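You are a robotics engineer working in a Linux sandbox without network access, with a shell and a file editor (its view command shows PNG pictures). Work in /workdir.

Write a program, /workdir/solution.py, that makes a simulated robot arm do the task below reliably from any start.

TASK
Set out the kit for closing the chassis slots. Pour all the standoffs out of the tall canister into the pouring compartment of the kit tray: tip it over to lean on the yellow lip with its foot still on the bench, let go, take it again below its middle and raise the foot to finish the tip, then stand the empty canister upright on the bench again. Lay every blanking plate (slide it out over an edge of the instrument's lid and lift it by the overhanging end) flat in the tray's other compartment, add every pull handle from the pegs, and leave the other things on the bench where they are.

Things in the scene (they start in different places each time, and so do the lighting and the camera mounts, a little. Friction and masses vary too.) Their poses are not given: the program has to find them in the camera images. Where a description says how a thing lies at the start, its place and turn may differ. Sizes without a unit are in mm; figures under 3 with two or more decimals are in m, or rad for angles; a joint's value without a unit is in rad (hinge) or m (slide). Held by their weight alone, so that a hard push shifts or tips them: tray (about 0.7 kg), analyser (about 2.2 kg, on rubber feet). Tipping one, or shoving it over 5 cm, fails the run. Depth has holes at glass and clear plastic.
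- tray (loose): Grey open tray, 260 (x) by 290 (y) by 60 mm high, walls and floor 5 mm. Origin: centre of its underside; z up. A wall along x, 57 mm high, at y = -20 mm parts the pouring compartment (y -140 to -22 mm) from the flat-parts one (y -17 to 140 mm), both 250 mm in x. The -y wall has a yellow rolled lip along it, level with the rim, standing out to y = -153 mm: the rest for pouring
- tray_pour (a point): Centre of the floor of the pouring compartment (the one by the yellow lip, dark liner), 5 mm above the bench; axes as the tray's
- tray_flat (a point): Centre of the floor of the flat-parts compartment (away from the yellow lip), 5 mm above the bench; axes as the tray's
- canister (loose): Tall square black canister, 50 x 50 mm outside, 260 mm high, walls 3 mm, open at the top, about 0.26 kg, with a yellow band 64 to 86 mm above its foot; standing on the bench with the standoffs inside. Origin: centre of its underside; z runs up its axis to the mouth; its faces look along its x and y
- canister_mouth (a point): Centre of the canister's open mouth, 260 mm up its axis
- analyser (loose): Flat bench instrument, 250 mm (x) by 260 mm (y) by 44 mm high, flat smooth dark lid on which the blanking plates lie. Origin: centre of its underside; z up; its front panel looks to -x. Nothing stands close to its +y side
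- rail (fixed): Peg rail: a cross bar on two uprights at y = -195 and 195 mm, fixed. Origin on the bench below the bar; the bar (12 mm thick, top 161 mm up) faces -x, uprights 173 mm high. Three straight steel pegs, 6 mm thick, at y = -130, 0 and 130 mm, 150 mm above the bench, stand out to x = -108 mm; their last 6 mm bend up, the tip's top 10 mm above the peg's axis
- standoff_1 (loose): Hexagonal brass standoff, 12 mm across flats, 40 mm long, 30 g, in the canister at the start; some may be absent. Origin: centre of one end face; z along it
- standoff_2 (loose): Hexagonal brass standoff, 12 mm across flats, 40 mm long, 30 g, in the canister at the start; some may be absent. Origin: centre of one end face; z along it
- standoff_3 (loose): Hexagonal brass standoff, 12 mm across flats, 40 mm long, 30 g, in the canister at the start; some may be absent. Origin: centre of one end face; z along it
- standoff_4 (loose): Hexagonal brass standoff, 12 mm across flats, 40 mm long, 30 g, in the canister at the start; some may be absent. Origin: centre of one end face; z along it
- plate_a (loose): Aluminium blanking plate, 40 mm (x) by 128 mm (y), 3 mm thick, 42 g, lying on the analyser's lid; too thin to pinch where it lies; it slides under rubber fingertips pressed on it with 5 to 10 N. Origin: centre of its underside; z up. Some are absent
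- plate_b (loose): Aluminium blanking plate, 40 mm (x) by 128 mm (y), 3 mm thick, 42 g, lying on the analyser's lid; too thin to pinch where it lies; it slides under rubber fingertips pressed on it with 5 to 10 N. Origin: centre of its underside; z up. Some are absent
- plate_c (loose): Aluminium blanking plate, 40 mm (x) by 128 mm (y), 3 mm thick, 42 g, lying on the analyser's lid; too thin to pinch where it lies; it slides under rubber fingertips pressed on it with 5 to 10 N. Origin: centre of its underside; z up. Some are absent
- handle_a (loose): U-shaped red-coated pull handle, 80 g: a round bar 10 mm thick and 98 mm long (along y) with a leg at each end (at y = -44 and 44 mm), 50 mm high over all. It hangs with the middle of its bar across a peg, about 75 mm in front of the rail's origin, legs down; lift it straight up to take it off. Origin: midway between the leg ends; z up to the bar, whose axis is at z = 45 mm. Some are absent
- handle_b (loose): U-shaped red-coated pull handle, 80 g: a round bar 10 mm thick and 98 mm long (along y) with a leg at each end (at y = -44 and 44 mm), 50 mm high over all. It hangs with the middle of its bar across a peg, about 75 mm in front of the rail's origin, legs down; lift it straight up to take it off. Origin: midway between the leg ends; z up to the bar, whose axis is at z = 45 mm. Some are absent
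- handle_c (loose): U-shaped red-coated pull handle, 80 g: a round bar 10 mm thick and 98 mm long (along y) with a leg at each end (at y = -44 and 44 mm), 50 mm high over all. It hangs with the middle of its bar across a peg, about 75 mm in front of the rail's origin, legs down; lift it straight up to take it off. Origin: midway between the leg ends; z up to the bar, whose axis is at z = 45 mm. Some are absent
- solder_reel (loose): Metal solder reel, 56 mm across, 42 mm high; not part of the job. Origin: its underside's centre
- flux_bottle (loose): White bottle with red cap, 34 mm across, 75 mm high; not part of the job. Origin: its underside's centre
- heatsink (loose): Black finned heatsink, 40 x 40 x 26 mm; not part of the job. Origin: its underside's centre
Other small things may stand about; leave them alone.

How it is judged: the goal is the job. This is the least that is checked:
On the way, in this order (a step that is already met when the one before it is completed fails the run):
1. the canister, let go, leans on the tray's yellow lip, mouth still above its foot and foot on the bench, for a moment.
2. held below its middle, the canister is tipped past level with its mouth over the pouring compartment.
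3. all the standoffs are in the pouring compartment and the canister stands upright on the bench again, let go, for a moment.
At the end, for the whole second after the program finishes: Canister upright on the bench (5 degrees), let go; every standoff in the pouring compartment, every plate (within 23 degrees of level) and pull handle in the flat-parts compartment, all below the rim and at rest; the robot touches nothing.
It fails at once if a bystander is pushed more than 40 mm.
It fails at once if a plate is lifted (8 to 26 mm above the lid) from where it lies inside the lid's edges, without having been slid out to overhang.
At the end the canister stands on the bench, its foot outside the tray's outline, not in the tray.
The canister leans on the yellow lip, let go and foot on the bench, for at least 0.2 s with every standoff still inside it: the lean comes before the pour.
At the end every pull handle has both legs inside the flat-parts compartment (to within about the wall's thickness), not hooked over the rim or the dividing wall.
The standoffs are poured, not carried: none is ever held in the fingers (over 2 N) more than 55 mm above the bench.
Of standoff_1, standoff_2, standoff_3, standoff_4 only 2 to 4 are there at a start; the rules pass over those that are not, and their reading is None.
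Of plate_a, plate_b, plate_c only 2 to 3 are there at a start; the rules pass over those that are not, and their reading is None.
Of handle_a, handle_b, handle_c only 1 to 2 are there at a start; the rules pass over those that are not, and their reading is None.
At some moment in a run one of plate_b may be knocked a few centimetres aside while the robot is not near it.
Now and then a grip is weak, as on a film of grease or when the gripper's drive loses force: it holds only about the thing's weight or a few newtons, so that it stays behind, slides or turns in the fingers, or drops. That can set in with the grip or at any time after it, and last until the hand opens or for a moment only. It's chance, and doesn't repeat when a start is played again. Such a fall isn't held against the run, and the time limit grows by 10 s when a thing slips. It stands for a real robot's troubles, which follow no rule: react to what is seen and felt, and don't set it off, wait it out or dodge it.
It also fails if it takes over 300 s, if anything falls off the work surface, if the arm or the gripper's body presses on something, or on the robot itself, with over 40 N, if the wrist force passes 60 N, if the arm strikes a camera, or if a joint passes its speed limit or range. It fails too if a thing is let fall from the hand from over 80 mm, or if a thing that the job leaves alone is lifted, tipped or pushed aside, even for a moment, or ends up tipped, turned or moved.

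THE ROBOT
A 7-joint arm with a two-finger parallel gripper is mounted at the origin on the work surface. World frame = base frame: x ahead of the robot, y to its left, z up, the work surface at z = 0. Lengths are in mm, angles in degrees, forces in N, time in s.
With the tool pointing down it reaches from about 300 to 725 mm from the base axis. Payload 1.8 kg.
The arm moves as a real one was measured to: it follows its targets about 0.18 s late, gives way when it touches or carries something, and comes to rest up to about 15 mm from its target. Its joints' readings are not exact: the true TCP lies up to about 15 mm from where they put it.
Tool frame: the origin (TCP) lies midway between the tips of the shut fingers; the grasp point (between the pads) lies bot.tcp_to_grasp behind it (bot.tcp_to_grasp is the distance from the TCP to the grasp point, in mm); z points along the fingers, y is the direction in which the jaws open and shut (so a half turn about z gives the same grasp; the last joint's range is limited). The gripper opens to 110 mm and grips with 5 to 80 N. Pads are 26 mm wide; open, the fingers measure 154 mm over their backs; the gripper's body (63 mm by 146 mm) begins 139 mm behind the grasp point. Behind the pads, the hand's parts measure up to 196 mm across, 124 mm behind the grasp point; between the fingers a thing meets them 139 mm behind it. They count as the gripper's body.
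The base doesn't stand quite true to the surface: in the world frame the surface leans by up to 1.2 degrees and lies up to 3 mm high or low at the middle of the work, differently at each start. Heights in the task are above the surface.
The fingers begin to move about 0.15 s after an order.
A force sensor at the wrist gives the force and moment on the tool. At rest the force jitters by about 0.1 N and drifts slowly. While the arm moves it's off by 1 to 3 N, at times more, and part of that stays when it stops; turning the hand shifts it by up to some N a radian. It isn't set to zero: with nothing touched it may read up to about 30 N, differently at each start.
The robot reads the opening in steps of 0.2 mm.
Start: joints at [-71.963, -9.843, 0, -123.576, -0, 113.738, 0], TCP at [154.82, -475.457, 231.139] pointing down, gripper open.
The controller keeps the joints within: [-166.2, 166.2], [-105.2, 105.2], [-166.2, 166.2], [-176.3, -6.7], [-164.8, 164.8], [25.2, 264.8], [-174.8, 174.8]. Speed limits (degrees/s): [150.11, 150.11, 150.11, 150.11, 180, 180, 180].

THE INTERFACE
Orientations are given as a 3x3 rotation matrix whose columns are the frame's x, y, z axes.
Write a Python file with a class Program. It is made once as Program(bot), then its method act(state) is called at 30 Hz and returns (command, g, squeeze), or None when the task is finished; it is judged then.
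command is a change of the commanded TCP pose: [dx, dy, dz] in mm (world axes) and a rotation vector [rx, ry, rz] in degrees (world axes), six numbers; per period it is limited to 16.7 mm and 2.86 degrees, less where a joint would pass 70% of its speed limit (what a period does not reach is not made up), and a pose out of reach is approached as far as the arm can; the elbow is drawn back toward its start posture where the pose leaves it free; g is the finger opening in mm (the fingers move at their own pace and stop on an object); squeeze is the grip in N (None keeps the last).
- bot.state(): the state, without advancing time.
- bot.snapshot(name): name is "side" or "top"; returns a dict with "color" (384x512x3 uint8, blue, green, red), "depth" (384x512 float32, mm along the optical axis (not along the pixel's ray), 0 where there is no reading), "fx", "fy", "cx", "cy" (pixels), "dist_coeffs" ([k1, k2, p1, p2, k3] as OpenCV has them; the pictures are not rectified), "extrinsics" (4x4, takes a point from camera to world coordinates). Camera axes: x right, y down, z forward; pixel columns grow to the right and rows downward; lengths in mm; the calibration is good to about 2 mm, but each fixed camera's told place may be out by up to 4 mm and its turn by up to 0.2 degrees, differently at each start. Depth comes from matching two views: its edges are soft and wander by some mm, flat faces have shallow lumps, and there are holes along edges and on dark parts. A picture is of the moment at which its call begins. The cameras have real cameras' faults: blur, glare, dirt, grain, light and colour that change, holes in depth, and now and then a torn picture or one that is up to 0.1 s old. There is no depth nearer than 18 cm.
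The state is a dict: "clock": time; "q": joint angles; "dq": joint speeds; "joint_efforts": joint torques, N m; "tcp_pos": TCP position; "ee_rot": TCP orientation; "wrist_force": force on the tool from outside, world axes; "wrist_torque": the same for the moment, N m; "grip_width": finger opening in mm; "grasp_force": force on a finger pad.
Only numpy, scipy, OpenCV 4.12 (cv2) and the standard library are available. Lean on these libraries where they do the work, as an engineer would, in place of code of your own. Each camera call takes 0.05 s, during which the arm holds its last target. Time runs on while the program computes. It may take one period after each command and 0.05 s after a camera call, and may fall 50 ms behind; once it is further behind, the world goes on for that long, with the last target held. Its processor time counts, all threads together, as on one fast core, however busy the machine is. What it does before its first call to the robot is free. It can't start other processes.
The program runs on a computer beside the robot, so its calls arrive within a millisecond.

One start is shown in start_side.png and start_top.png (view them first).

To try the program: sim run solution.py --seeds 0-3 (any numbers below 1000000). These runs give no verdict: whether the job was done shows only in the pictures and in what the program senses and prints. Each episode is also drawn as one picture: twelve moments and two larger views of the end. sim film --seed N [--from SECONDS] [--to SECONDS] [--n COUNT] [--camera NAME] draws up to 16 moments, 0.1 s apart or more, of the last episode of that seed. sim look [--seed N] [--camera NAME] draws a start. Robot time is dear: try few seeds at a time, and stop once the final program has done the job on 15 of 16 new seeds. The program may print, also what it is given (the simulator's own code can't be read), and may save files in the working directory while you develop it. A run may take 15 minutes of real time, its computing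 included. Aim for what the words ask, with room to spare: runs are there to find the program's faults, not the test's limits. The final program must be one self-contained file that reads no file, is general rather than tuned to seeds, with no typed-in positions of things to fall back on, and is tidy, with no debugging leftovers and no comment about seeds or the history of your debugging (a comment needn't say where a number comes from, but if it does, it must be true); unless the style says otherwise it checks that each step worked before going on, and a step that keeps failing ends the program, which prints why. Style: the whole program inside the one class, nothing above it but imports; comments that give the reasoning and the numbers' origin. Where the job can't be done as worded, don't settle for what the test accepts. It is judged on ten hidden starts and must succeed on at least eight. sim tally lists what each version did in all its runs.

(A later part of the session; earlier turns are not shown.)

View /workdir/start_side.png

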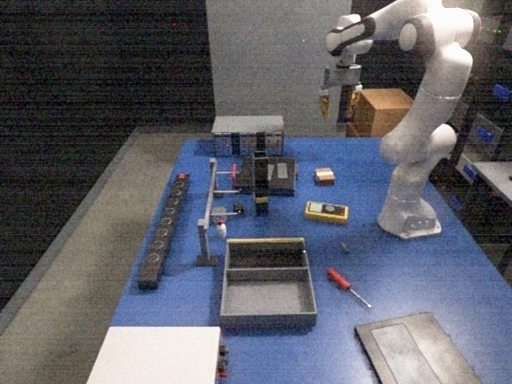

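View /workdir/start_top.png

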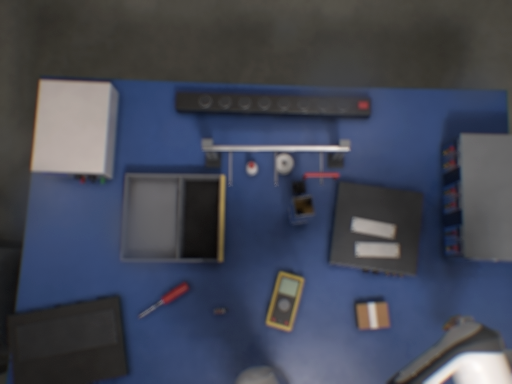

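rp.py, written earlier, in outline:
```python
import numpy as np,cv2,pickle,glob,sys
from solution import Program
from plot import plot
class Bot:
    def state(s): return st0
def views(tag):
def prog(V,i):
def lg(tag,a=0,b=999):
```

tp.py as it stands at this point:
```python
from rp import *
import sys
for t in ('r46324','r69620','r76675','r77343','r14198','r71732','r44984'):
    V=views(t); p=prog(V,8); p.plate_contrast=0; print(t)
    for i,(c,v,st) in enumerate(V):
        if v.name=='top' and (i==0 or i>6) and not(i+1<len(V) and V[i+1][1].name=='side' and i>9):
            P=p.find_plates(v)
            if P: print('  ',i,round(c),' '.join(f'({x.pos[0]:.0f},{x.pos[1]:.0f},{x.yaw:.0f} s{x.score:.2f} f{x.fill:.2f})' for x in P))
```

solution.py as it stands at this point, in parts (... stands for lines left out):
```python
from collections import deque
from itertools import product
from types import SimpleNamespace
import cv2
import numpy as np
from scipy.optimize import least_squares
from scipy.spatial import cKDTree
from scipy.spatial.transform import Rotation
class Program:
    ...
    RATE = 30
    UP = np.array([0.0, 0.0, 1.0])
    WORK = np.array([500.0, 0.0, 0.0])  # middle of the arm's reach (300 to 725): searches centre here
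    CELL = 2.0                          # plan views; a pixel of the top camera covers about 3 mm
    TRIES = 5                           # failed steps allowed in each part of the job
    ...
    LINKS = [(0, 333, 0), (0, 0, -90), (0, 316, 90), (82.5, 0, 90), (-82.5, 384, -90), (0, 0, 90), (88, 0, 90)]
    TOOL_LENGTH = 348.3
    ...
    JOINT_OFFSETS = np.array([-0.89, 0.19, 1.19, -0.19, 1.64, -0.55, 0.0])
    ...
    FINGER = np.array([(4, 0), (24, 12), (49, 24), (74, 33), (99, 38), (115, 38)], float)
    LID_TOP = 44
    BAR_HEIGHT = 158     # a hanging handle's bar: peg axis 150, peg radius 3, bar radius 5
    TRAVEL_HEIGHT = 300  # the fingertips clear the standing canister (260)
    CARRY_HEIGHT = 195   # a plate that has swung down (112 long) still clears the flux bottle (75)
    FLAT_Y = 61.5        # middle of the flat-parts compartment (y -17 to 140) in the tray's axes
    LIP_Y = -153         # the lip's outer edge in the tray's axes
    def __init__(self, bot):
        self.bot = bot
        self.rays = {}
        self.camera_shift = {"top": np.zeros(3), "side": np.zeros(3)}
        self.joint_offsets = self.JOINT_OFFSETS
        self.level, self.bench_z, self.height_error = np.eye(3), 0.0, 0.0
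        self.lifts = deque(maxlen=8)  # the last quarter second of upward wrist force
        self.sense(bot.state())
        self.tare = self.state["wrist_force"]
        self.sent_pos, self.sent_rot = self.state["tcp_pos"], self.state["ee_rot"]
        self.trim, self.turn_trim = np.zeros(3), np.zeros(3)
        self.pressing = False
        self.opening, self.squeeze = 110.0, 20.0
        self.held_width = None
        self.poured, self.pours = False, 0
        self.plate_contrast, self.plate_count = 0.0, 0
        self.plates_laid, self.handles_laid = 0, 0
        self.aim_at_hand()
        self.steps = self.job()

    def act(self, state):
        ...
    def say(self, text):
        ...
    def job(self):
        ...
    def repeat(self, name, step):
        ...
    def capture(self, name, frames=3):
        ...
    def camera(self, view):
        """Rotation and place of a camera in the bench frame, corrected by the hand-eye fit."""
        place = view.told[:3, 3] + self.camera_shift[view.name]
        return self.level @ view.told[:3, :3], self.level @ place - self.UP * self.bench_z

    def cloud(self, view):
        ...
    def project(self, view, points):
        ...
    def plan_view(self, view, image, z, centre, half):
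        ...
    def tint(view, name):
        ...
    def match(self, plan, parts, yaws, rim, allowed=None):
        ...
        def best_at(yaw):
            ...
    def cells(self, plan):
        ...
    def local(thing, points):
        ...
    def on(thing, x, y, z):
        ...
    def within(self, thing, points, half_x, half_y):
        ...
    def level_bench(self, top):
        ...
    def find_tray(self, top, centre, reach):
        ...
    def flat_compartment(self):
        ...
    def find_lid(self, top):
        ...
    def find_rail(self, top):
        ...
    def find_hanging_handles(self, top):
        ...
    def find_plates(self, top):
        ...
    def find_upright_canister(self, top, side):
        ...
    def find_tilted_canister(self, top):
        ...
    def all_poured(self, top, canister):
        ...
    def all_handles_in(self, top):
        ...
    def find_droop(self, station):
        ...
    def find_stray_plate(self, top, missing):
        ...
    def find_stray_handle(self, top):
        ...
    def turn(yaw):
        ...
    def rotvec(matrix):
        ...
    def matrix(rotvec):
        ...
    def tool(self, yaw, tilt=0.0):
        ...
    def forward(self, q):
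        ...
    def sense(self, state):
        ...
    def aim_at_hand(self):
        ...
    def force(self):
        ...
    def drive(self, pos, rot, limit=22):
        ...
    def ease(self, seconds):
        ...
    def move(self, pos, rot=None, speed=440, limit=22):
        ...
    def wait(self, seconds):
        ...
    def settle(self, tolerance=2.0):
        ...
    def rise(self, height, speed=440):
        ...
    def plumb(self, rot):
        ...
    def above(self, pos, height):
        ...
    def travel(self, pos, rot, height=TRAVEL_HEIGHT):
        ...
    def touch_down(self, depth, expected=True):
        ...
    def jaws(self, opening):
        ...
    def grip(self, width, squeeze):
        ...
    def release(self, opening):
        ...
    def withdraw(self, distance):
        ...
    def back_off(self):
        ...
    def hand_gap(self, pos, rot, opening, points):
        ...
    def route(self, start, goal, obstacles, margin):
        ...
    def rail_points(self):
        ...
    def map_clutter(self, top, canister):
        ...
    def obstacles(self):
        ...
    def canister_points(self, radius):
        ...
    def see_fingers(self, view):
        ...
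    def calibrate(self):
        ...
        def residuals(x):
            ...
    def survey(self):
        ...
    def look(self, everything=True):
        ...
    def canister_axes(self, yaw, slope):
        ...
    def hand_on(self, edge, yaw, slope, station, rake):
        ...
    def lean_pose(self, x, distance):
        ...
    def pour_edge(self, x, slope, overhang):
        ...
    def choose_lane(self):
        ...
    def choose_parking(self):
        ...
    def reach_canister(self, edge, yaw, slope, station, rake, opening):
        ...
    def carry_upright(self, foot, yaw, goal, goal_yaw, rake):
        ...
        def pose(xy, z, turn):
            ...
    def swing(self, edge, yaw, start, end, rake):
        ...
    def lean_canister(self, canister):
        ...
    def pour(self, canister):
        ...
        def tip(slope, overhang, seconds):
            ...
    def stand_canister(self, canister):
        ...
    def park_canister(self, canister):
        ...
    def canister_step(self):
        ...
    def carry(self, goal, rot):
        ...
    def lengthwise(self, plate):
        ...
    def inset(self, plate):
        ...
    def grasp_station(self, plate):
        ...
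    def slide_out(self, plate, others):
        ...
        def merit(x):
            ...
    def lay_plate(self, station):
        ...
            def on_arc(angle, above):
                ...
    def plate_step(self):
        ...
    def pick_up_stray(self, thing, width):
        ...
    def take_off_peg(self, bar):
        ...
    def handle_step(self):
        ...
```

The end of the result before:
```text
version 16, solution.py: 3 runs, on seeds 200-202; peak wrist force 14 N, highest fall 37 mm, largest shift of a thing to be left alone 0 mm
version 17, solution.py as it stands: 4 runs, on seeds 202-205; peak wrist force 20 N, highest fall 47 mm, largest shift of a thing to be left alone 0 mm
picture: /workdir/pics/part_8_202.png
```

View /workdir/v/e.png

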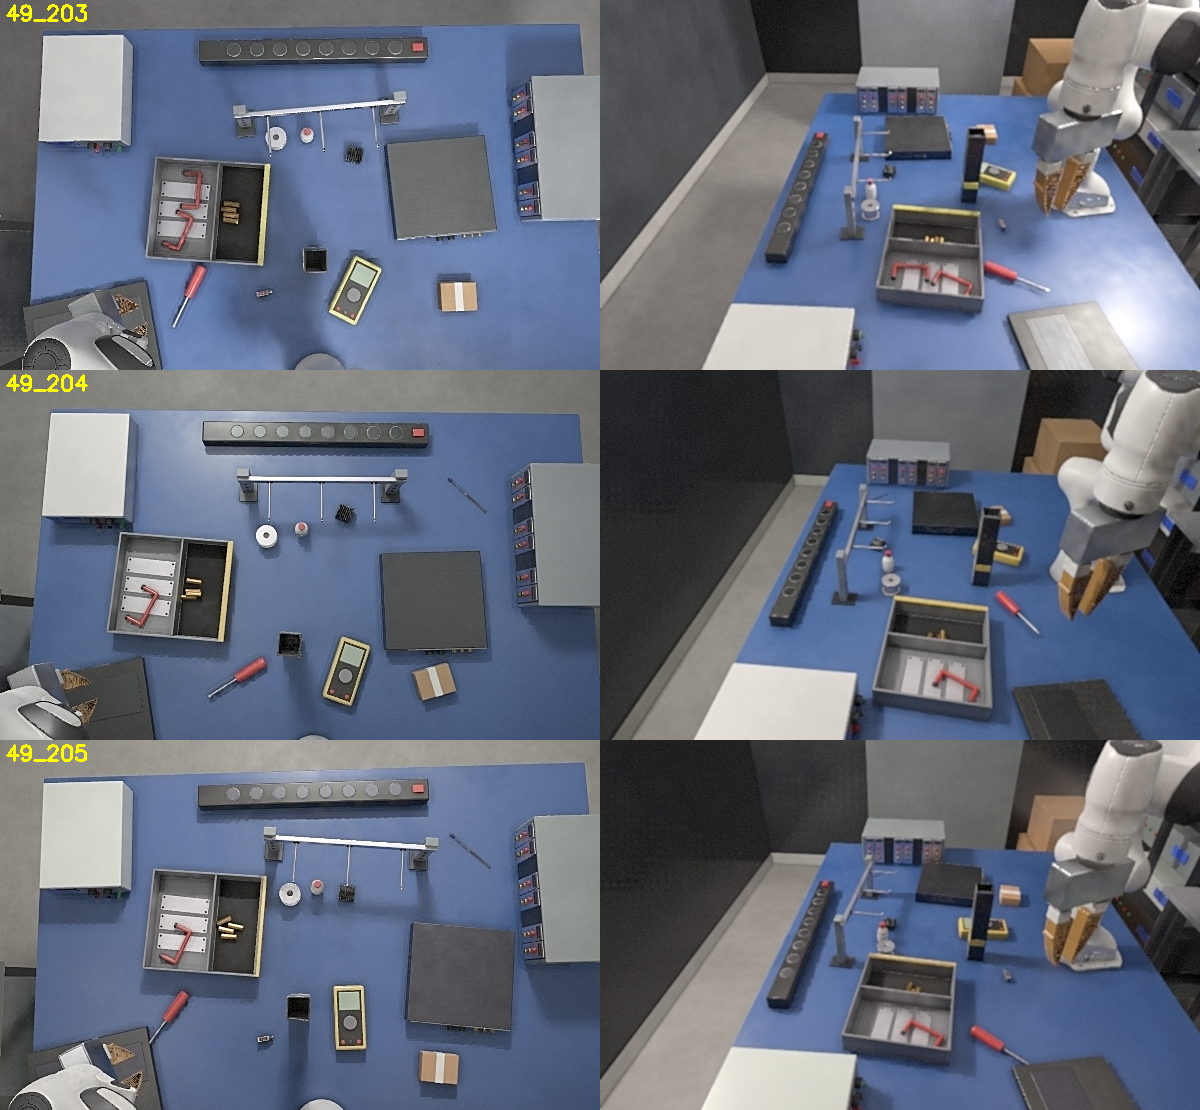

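```bash
cd /workdir; mkdir -p sc; cat > rec.py <<'E'
import pickle, numpy as np
class Program:
    def __init__(s,bot):
        d={n:[bot.snapshot(n) for _ in range(3)] for n in('top','side')}
        t=d['top'][0]['extrinsics']; tag=int(abs(t[0,3]*977+t[1,3]*131))%100000
        pickle.dump(d,open(f'sc/s{tag}.pk','wb')); print(tag)
    def act(s,st): return None
E
(sim run rec.py --seeds 202; sim run rec.py --seeds 300-323) | grep -v "peaks\|printed\|drawn" | paste - - | cut -c1-12,55-
```

```text
seed 202: ra
1 run	seed 3
    25346	se
    72836	se
    57097	se
    70820	se
    70137	se
    41196	se
    73298	se
    58797	se
    32408	se
    46221	se
    75356	se
    67172	se
    50777	se
    23456	se
    47782	se
    53841	se
    42648	se
    61288	se
    55193	se
    66116	se
    80325	se
    46386	se
    66290	se
    53723	24
```

```bash
cd /workdir; cat > tl.py <<'E'
exec(open('tv.py').read().split('ims=[]')[0])
import glob,os
out={}
for f in sorted(glob.glob('sc/*.pk'),key=os.path.getmtime):
    p=P(Bot(pickle.load(open(f,'rb'))))
    try: list(p.survey())
    except RuntimeError as e: print(f,'FAIL',e); continue
    print(f,p.txt,(p.lane_distance,p.low_station),[round(q.score,2) for q in p.find_plates(p.first_view)])
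    out[f]={k:v for k,v in vars(p).items() if k not in('bot','steps')}
pickle.dump(out,open('surv.pk','wb'))
E
python3 tl.py
```

```text
sc/s60717.pk pouring at 30 mm along the lip with 2 mm of room; found 3 plates and 2 handles;  (165, 75) [0.72, 0.76, 0.77]
sc/s72836.pk pouring at -40 mm along the lip with 35 mm of room; found 2 plates and 1 handles;  (165, 75) [0.75, 0.44]
sc/s70820.pk pouring at -30 mm along the lip with 35 mm of room; found 2 plates and 1 handles;  (165, 75) [0.72, 0.64]
sc/s25346.pk pouring at 0 mm along the lip with 56 mm of room; found 3 plates and 1 handles;  (165, 75) [0.75, 0.73, 0.76]
sc/s57097.pk pouring at 0 mm along the lip with 32 mm of room; found 2 plates and 2 handles;  (165, 75) [0.63, 0.58]
sc/s70137.pk pouring at 0 mm along the lip with 40 mm of room; found 2 plates and 1 handles;  (165, 75) [0.71, 0.72]
sc/s41196.pk pouring at 0 mm along the lip with 68 mm of room; found 3 plates and 1 handles;  (165, 75) [0.74, 0.67, 0.49]
sc/s58797.pk pouring at -80 mm along the lip with 35 mm of room; found 3 plates and 2 handles;  (165, 75) [0.81, 0.56, 0.49]
sc/s73298.pk pouring at 0 mm along the lip with 40 mm of room; found 3 plates and 1 handles;  (165, 75) [0.72, 0.69, 0.69]
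sc/s32408.pk pouring at 0 mm along the lip with 40 mm of room; found 3 plates and 1 handles;  (165, 75) [0.73, 0.71, 0.69]
sc/s75356.pk pouring at -10 mm along the lip with 30 mm of room; found 3 plates and 1 handles;  (165, 75) [0.69, 0.65, 0.73]
sc/s46221.pk pouring at -10 mm along the lip with 32 mm of room; found 2 plates and 1 handles;  (165, 75) [0.74, 0.75]
sc/s67172.pk pouring at -20 mm along the lip with 31 mm of room; found 3 plates and 2 handles;  (165, 75) [0.87, 0.69, 0.52]
sc/s47782.pk pouring at 0 mm along the lip with 37 mm of room; found 2 plates and 2 handles;  (165, 75) [0.69, 0.69]
sc/s50777.pk pouring at 0 mm along the lip with 36 mm of room; found 3 plates and 1 handles;  (165, 75) [0.71, 0.73, 0.69]
sc/s23456.pk pouring at 0 mm along the lip with 73 mm of room; found 2 plates and 1 handles;  (165, 75) [0.79, 0.79]
sc/s53841.pk pouring at -50 mm along the lip with 38 mm of room; found 3 plates and 2 handles;  (165, 75) [0.46, 0.48, 0.62]
sc/s61288.pk pouring at -40 mm along the lip with 37 mm of room; found 2 plates and 1 handles;  (165, 75) [0.72, 0.62]
sc/s55193.pk pouring at 0 mm along the lip with 37 mm of room; found 2 plates and 1 handles;  (165, 75) [0.72, 0.64]
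sc/s42648.pk pouring at -20 mm along the lip with 34 mm of room; found 2 plates and 2 handles;  (165, 75) [0.73, 0.68]
sc/s66116.pk pouring at -10 mm along the lip with 33 mm of room; found 3 plates and 2 handles;  (165, 75) [0.76, 0.78, 0.79]
sc/s80325.pk pouring at -30 mm along the lip with 39 mm of room; found 3 plates and 0 handles;  (165, 75) [0.68, 0.69, 0.7]
sc/s46386.pk pouring at -10 mm along the lip with 33 mm of room; found 3 plates and 2 handles;  (165, 75) [0.8, 0.79, 0.79]
sc/s66290.pk pouring at 0 mm along the lip with 56 mm of room; found 3 plates and 1 handles;  (165, 75) [0.75, 0.73, 0.78]
sc/s53723.pk pouring at 0 mm along the lip with 34 mm of room; found 0 plates and 1 handles;  (165, 75) []
```

```bash
cd /workdir; cat > tw.py <<'E'
exec(open('tv.py').read().split('ims=[]')[0])
S=pickle.load(open('surv.pk','rb'))
def get(n):
    f=f'sc/s{n}.pk'; p=P(Bot(pickle.load(open(f,'rb')))); p.__dict__.update(S[f]); return p
def draw(p,k=2):
    top=p.first_view; raw=np.median([next(p.bot.c['top'])['color'] for _ in range(3)],0)
    im=cv2.resize(raw,None,fx=k,fy=k,interpolation=cv2.INTER_CUBIC).clip(0,255).astype(np.uint8)
    def line(P,c=(0,255,0),cl=True): cv2.polylines(im,[((p.project(top,P)+.5)*k*8-4).astype(np.int32)],cl,c,1,cv2.LINE_AA,3)
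    def box(o,x,y,a,b,z,c=(0,255,0)): line([p.on(o,x+sa*a/2,y+sb*b/2,z) for sa,sb in((1,1),(1,-1),(-1,-1),(-1,1))],c)
    box(p.tray,0,0,260,290,60); box(p.lid,0,0,250,260,44); box(p.rail,0,0,12,390,161); box(p.canister,0,0,50,50,260)
    for h in p.hanging: box(h,0,0,10,98,158)
    for h in p.find_plates(top): box(h,0,0,40,128,47,(0,0,255))
    return im[230:600,200:880]
if __name__=='__main__':
    I=[draw(get(n)) for n in(72836,41196,58797,67172,53841,80325,53723,60717)]
    cv2.imwrite('v/f.png',np.vstack([np.hstack(I[i:i+2]) for i in range(0,8,2)]))
E
python3 tw.py
```

View /workdir/v/f.png

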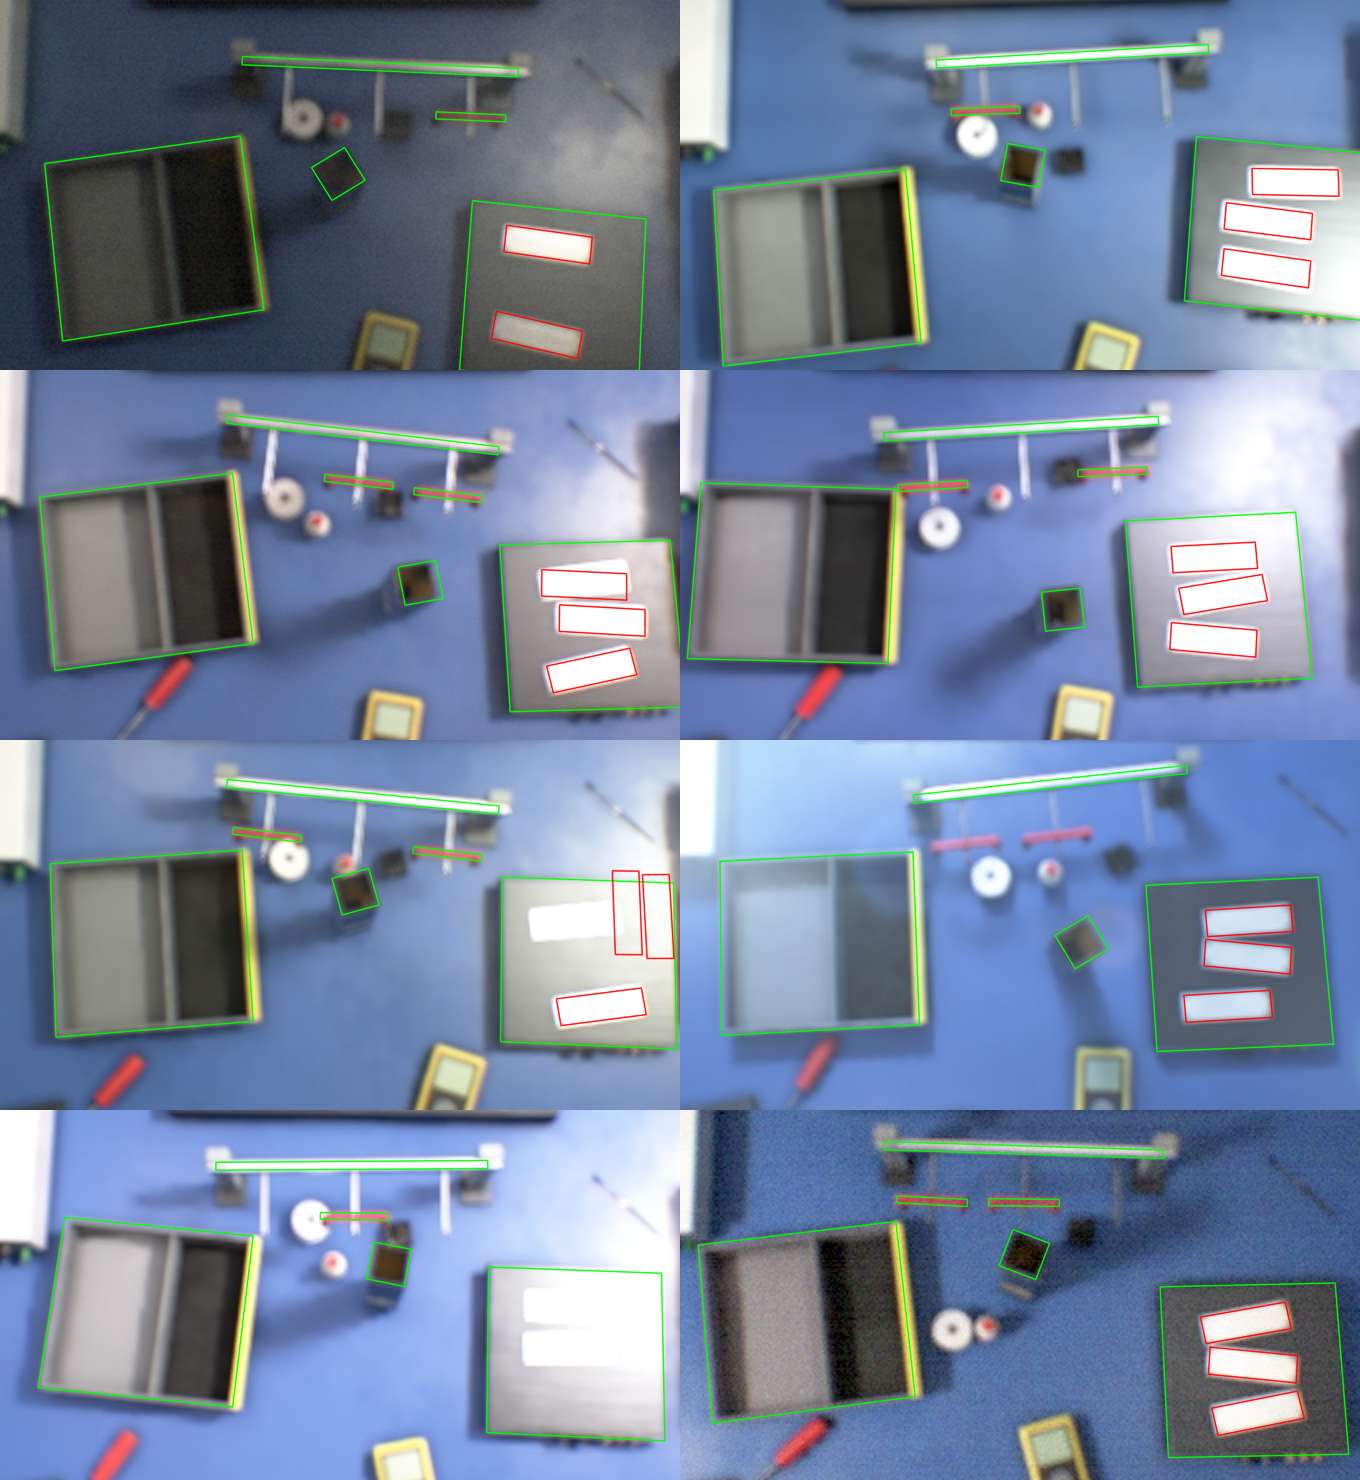

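```bash
cd /workdir; cat > mkset.py <<'E'
from tw import *
import rp,os
D=[]
keep=('level','bench_z','camera_shift','lid','rail','tray','rays')
for f in S:
    p=get(f[4:-3]); D.append((f[4:-3],{k:getattr(p,k) for k in keep},p.first_view,p.find_plates(p.first_view)))
for i,sc in enumerate(pickle.load(open('scenes.pk','rb'))):
    p=P(Bot(sc)); list(p.survey()); D.append((f'sc{i}',{k:getattr(p,k) for k in keep},p.first_view,p.find_plates(p.first_view)))
for tag in sorted(os.listdir('runs')):
    V=rp.views(tag); p=rp.prog(V,len(V)-1); p.plate_contrast=0; p.find_plates(V[0][1])
    for i,(t,v,st) in enumerate(V):
        if v.name=='top' and i>6 and t>60 and st['hand_pos'][2]>100 and not(180<st['hand_pos'][2]<215):
            D.append((f'{tag}_{i}',{k:getattr(p,k) for k in keep},v,p.find_plates(v)))
pickle.dump(D,open('set.pk','wb')); print(len(D))
E
python3 mkset.py
cat > tp.py <<'E'
import numpy as np,cv2,pickle,sys
from solution import Program
from rp import Bot
D=pickle.load(open('set.pk','rb'))
W,C,BL,TH=[float(x) for x in sys.argv[1:5]]; W=int(W)
class P(Program):
    def fp(self, top):
        blue, _, red = cv2.split(top.colour)
        image, corner = self.plan_view(top, red - 0.7 * np.clip(blue - red, 0, 255), self.LID_TOP + 3, self.lid.pos, 230)
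        cells = self.cells((image, corner))
        arm = self.plan_view(top, self.cloud(top)[..., 2] > 90, self.LID_TOP + 3, self.lid.pos, 230)[0] > 0
        arm = cv2.dilate(arm.astype(np.uint8), np.ones((13, 13))) > 0
        on_lid = self.within(self.lid, cells, 119, 124)
        beyond = self.within(self.lid, cells, 140, 230) & (self.local(self.lid, cells)[..., 1] > 136)
        image=cv2.blur(image,(3,3))
        window=cv2.getStructuringElement(cv2.MORPH_ELLIPSE,(W,W))
        shade=np.full_like(image,0.5)
        for region in (on_lid & ~arm, beyond & ~arm):
            low=cv2.erode(np.where(region,image,1e3),window); high=cv2.dilate(np.where(region,image,-1e3),window)
            shade[region]+=((image-(low+high)/2)/np.maximum(high-low,C))[region]
        self.shade=shade.copy(); self.img=image
        plates=[]
        for _ in range(4):
            plate = self.match((shade, corner), [(0, 0, 40, 128)], self.lid.yaw + np.arange(-90, 90, 6), 7, self.within(self.lid, cells, 122, 127))
            near = np.linalg.norm(cells - plate.pos, axis=2) < 12
            fits = {grow: self.match((shade, corner), [(0, 0, 40 + grow, 128 + grow)], plate.yaw + np.array([-2, 0, 2]), 7, near) for grow in (0, 5, 10)}
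            grow = max(fits, key=lambda g: fits[g].score)
            plate = fits[grow]; plates.append(plate)
            if plate.score<0.2: break
            shade[self.within(plate, cells, 22 + grow / 2, 66 + grow / 2)] = BL
        self.corner=corner
        return plates
ims=[];T=[];F=[];E=[]
for n,st,v,old in D:
    p=P(Bot()); p.__dict__.update(st); new=p.fp(v); bad=False
    acc=[q for q in new if q.score>TH]
    for q in new:
        m=[o for o in old if np.linalg.norm(o.pos-q.pos)<12]
        if m:
            T.append((round(q.score,2),n)); e=(np.linalg.norm(m[0].pos-q.pos),abs((m[0].yaw-q.yaw+90)%180-90)); E.append(e); bad|= e[0]>4.5 or e[1]>2.5 or q.score<TH+.05
        else: F.append((round(q.score,2),n)); bad|=q.score>TH-.05
    if bad or len(acc)!=len(old):
        im=p.plan_view(v,v.colour,47,p.lid.pos,230)[0].clip(0,255).astype(np.uint8); sh=cv2.cvtColor((p.shade*255).clip(0,255).astype(np.uint8),8)
        for L,c in((old,(255,0,0)),(new,(0,0,255))):
            for q in L:
                if c[2] and q.score<TH-.05: continue
                pts=np.array([(p.on(q,a*20,b*64,0)-p.corner)[:2]/2 for a,b in((1,1),(1,-1),(-1,-1),(-1,1))]); cv2.polylines(im,[(pts*8).astype(np.int32)],True,c,1,cv2.LINE_AA,3)
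        cv2.putText(sh,n+' '+' '.join(f'{q.score*100:.0f}' for q in new),(20,35),0,.4,(0,255,255),1); ims.append(np.hstack([im[20:220,25:205],sh[20:220,25:205]]))
print('true',sorted(T)[:12],np.median([t[0] for t in T])); print('false',sorted(F)[::-1][:22]); print(np.percentile(E,[50,90,99],axis=0),len(ims))
ims=ims[:28]
while len(ims)%4: ims.append(ims[0]*0)
cv2.imwrite('v/f.png',np.vstack([np.hstack(ims[i:i+4]) for i in range(0,len(ims),4)]))
E
time python3 tp.py 21 40 0.25 0.33
```

View /workdir/v/f.png

```text
Traceback (most recent call last):
  File "/workdir/mkset.py", line 12, in <module>
    if v.name=='top' and i>6 and t>60 and st['hand_pos'][2]>100 and not(180<st['hand_pos'][2]<215):
                                          ~~^^^^^^^^^^^^
KeyError: 'hand_pos'
Traceback (most recent call last):
  File "/workdir/tp.py", line 4, in <module>
    D=pickle.load(open('set.pk','rb'))
                  ~~~~^^^^^^^^^^^^^^^
FileNotFoundError: [Errno 2] No such file or directory: 'set.pk'

real	0m1.983s
user	0m1.411s
sys	0m0.291s
```

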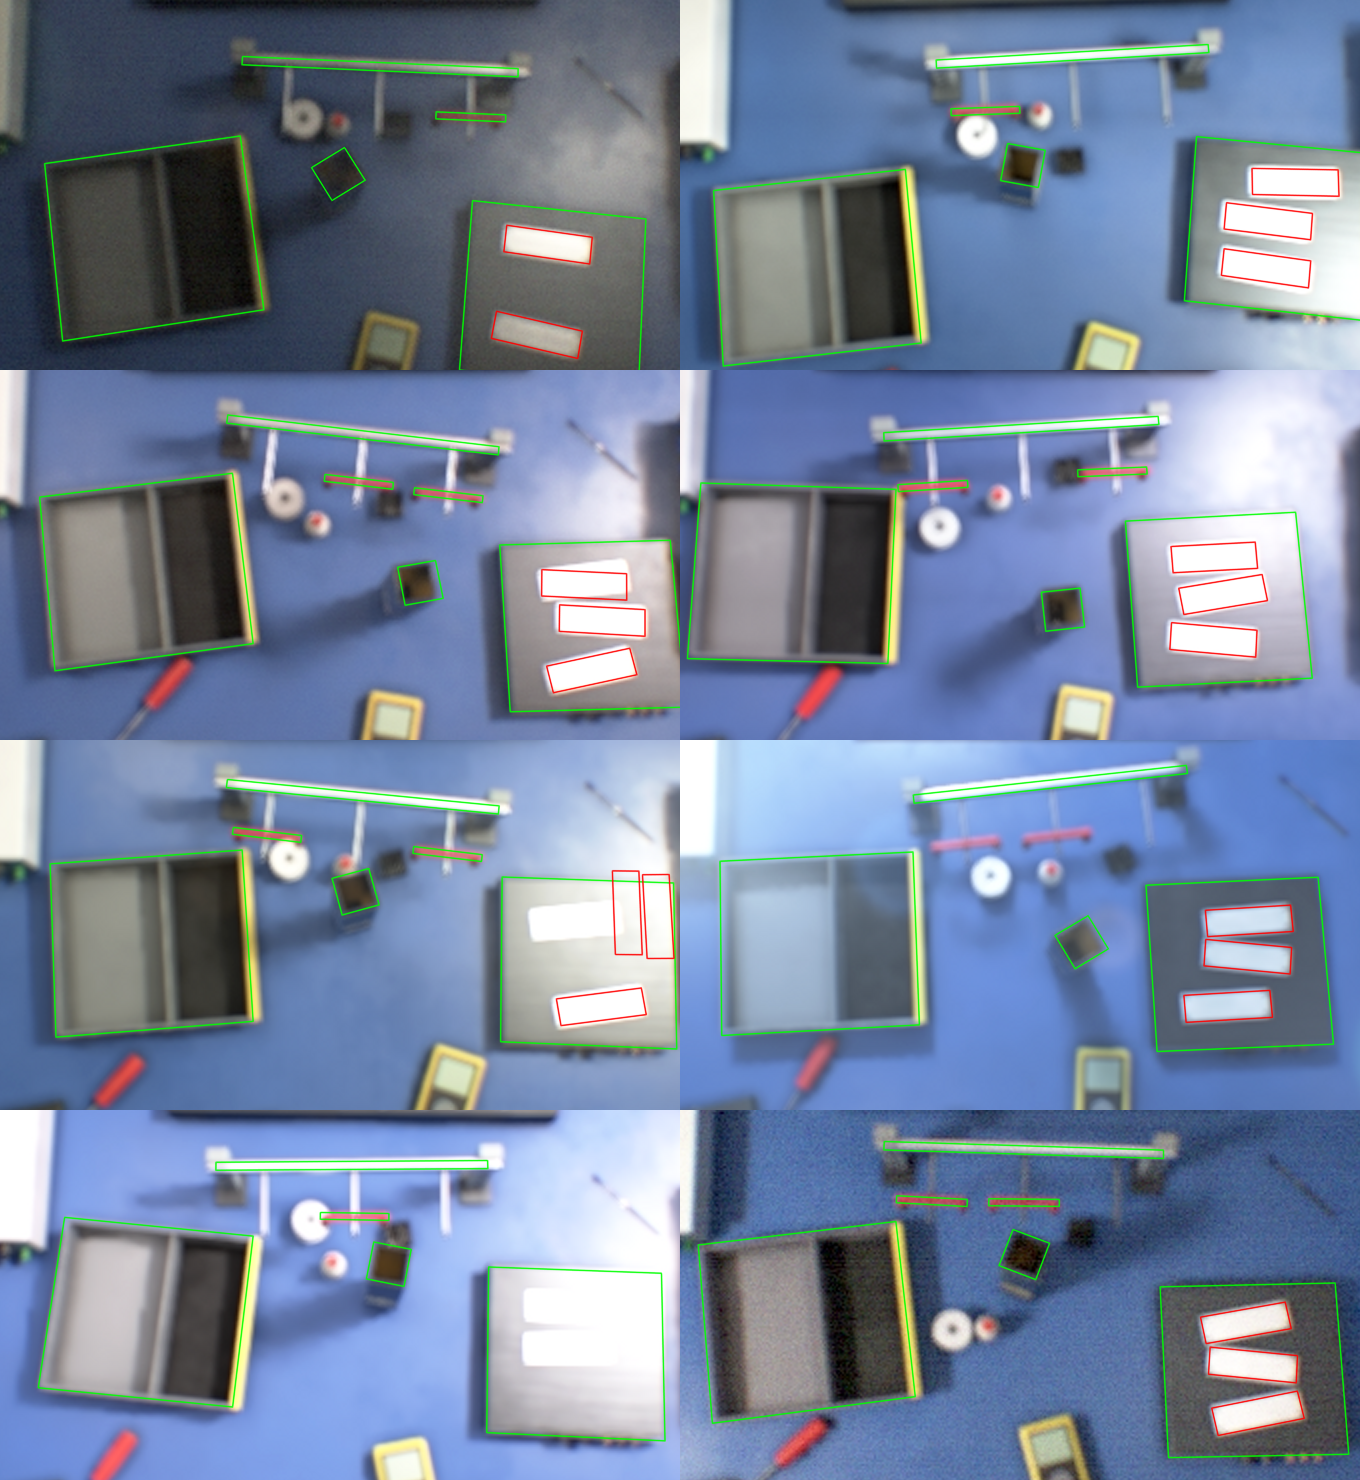

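```bash
cd /workdir; sed -i "s/ and st\['hand_pos'\]\[2\]>100 and not(180<st\['hand_pos'\]\[2\]<215)/ and not(180<st.get('hand_pos',[0,0,0])[2]<215)/" mkset.py; python3 mkset.py && time python3 tp.py 21 40 0.25 0.33
```

View /workdir/v/f.png

```text
196
true [(0.16, 'r46324_24'), (0.42, 'r71338_11'), (0.42, 'r71338_8'), (0.43, 'r71338_10'), (0.44, 'r71338_11'), (0.45, 'r71338_14'), (0.47, 'r14198_17'), (0.47, 'r41424_10'), (0.47, 'r41424_11'), (0.47, 'r41424_8'), (0.49, 'r14198_16'), (0.5, 'r14198_14')] 0.67
false [(0.54, 'r41424_11'), (0.53, 'r46324_21'), (0.51, 'r77722_11'), (0.5, 'r46324_22'), (0.5, '53841'), (0.48, '58797'), (0.44, 'sc13'), (0.39, '41196'), (0.38, '58797'), (0.38, '53723'), (0.38, '41196'), (0.37, 'r46324_12'), (0.37, '58797'), (0.36, '41196'), (0.35, 'r71338_11'), (0.35, 'r46324_12'), (0.34, 'r46324_8'), (0.34, 'r46324_10'), (0.33, '67172'), (0.32, 'r46324_8'), (0.32, 'r41672_15'), (0.32, '41196')]
[[0.         0.        ]
 [2.         1.2       ]
 [4.47213595 2.732     ]] 29

real	3m37.019s
user	3m33.239s
sys	0m2.923s
```

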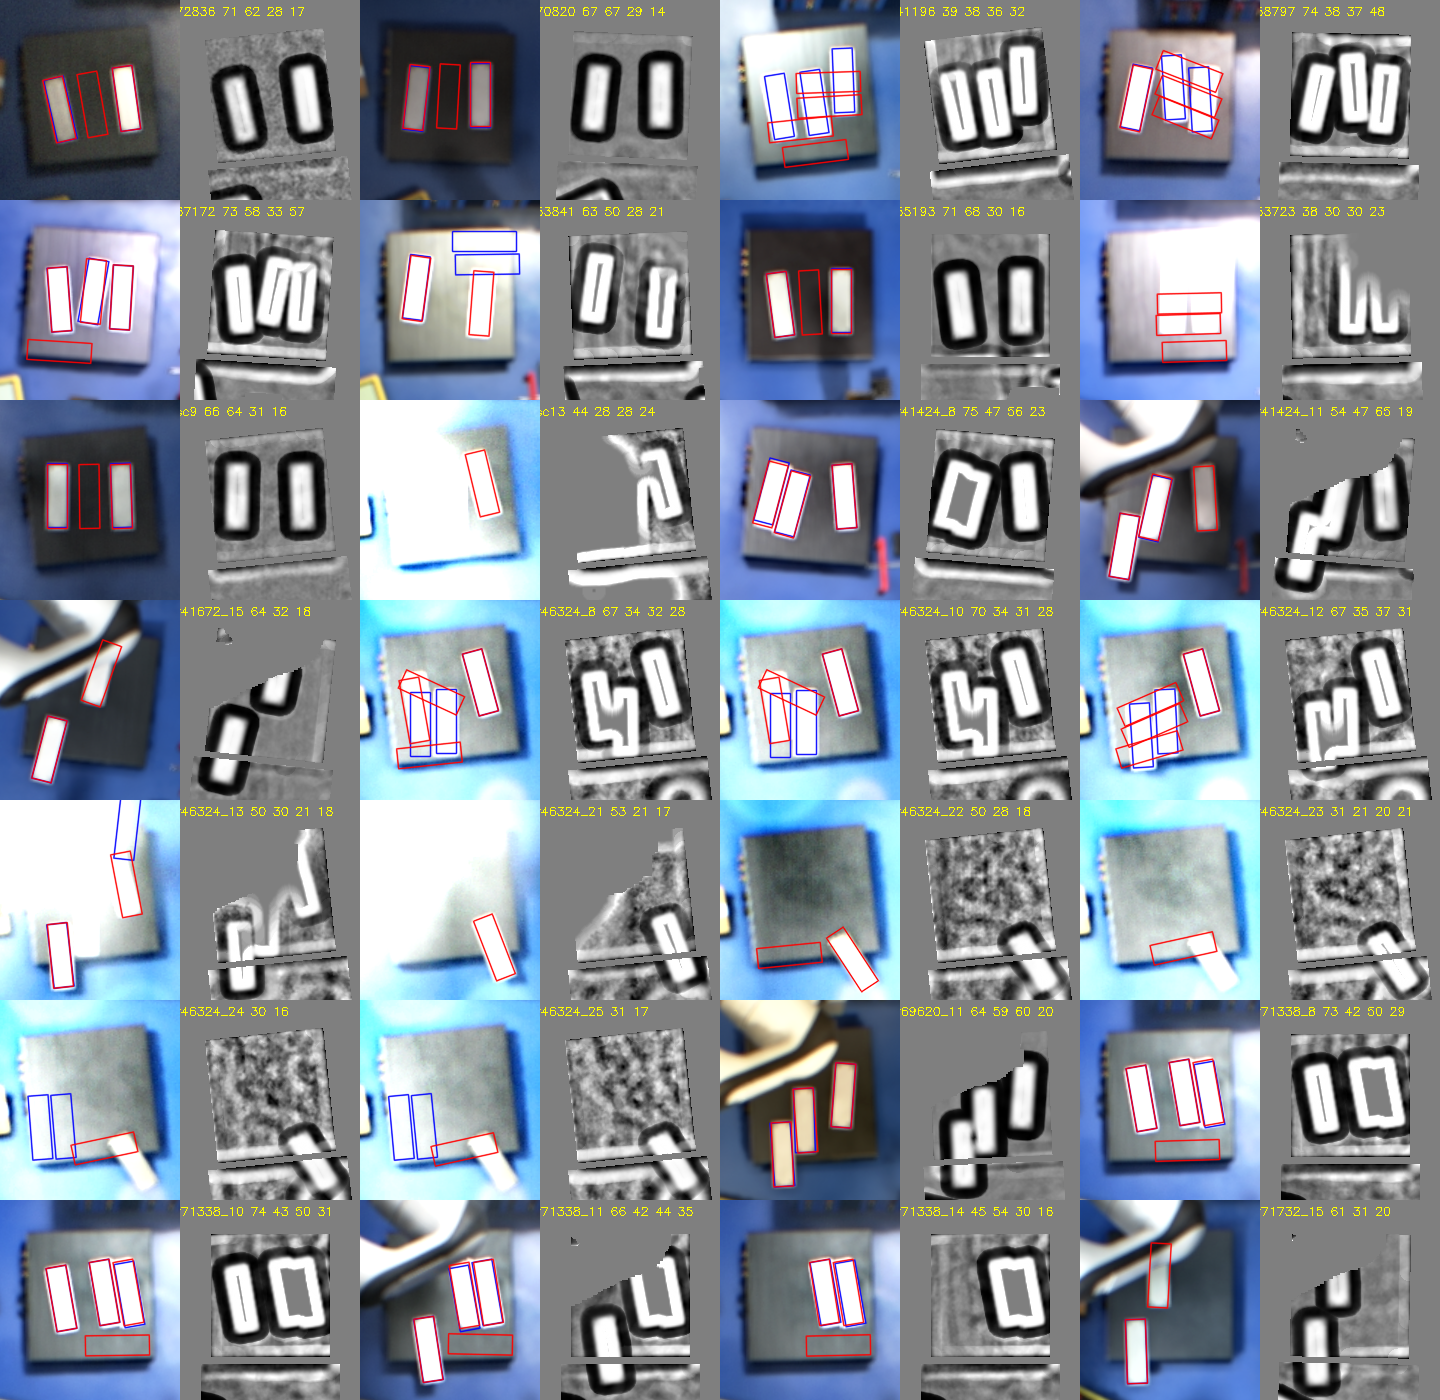

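```bash
cd /workdir; python3 - <<'E'
s=open('tp.py').read()
a=s.index("        on_lid = self.within(self.lid, cells, 119"); b=s.index("        self.shade=")
s=s[:a]+'''        image=cv2.blur(image,(3,3))
        ground=cv2.morphologyEx(image,cv2.MORPH_OPEN,cv2.getStructuringElement(cv2.MORPH_ELLIPSE,(W,W)))
        excess=image-ground
        excess[arm | ~self.within(self.lid, cells, 140, 230)]=0
        full=np.maximum(cv2.dilate(excess,np.ones((15,15))),np.minimum(270-ground,C))
        shade=(excess+BL/2)/(full+BL)
'''+s[b:]
s=s.replace("] = BL\n","] = 0.1\n")
a=s.index("ims=[];T=[]")
s=s[:a]+'''def one(d):
    cv2.setNumThreads(1); p=P(Bot()); p.__dict__.update(d[1]); return p.fp(d[2]),p.shade,p.corner
from multiprocessing import Pool
def idx(i): return one(D[i])
R=Pool(4).map(idx,range(len(D)))
'''+s[a:].replace("for n,st,v,old in D:","for (n,st,v,old),r in zip(D,R):").replace("new=p.fp(v)","new,p.shade,p.corner=r")
open('tp.py','w').write(s)
E
time OMP_NUM_THREADS=1 python3 tp.py 55 60 6 0.36
```

View /workdir/v/f.png

```text
true [(0.28, 'r46324_25'), (0.29, 'r46324_24'), (0.3, '53841'), (0.39, '53841'), (0.39, 'r46324_13'), (0.39, 'r46324_24'), (0.43, 'r46324_25'), (0.45, 'r71338_10'), (0.45, 'r71338_8'), (0.48, 'r14198_14'), (0.48, 'r14198_16'), (0.48, 'r46324_8')] 0.66
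false [(0.6, 'r71338_8'), (0.6, 'r41424_11'), (0.58, 'sc13'), (0.52, 'r77722_11'), (0.51, 'r46324_24'), (0.51, 'r46324_10'), (0.49, 'r46324_25'), (0.48, 'r46324_21'), (0.48, '53841'), (0.46, 'r71338_18'), (0.45, 'r46324_22'), (0.42, 'r71338_10'), (0.42, '67172'), (0.41, 'r46324_23'), (0.4, 'r71338_8'), (0.4, 'r46324_8'), (0.39, 'r46324_12'), (0.38, 'r71338_27'), (0.38, 'r71338_25'), (0.38, 'r71338_24'), (0.38, 'r71338_23'), (0.38, 'r71338_22')]
[[0.         0.        ]
 [2.         0.8       ]
 [5.55691943 2.8       ]] 51

real	1m29.072s
user	4m37.977s
sys	0m5.724s
```

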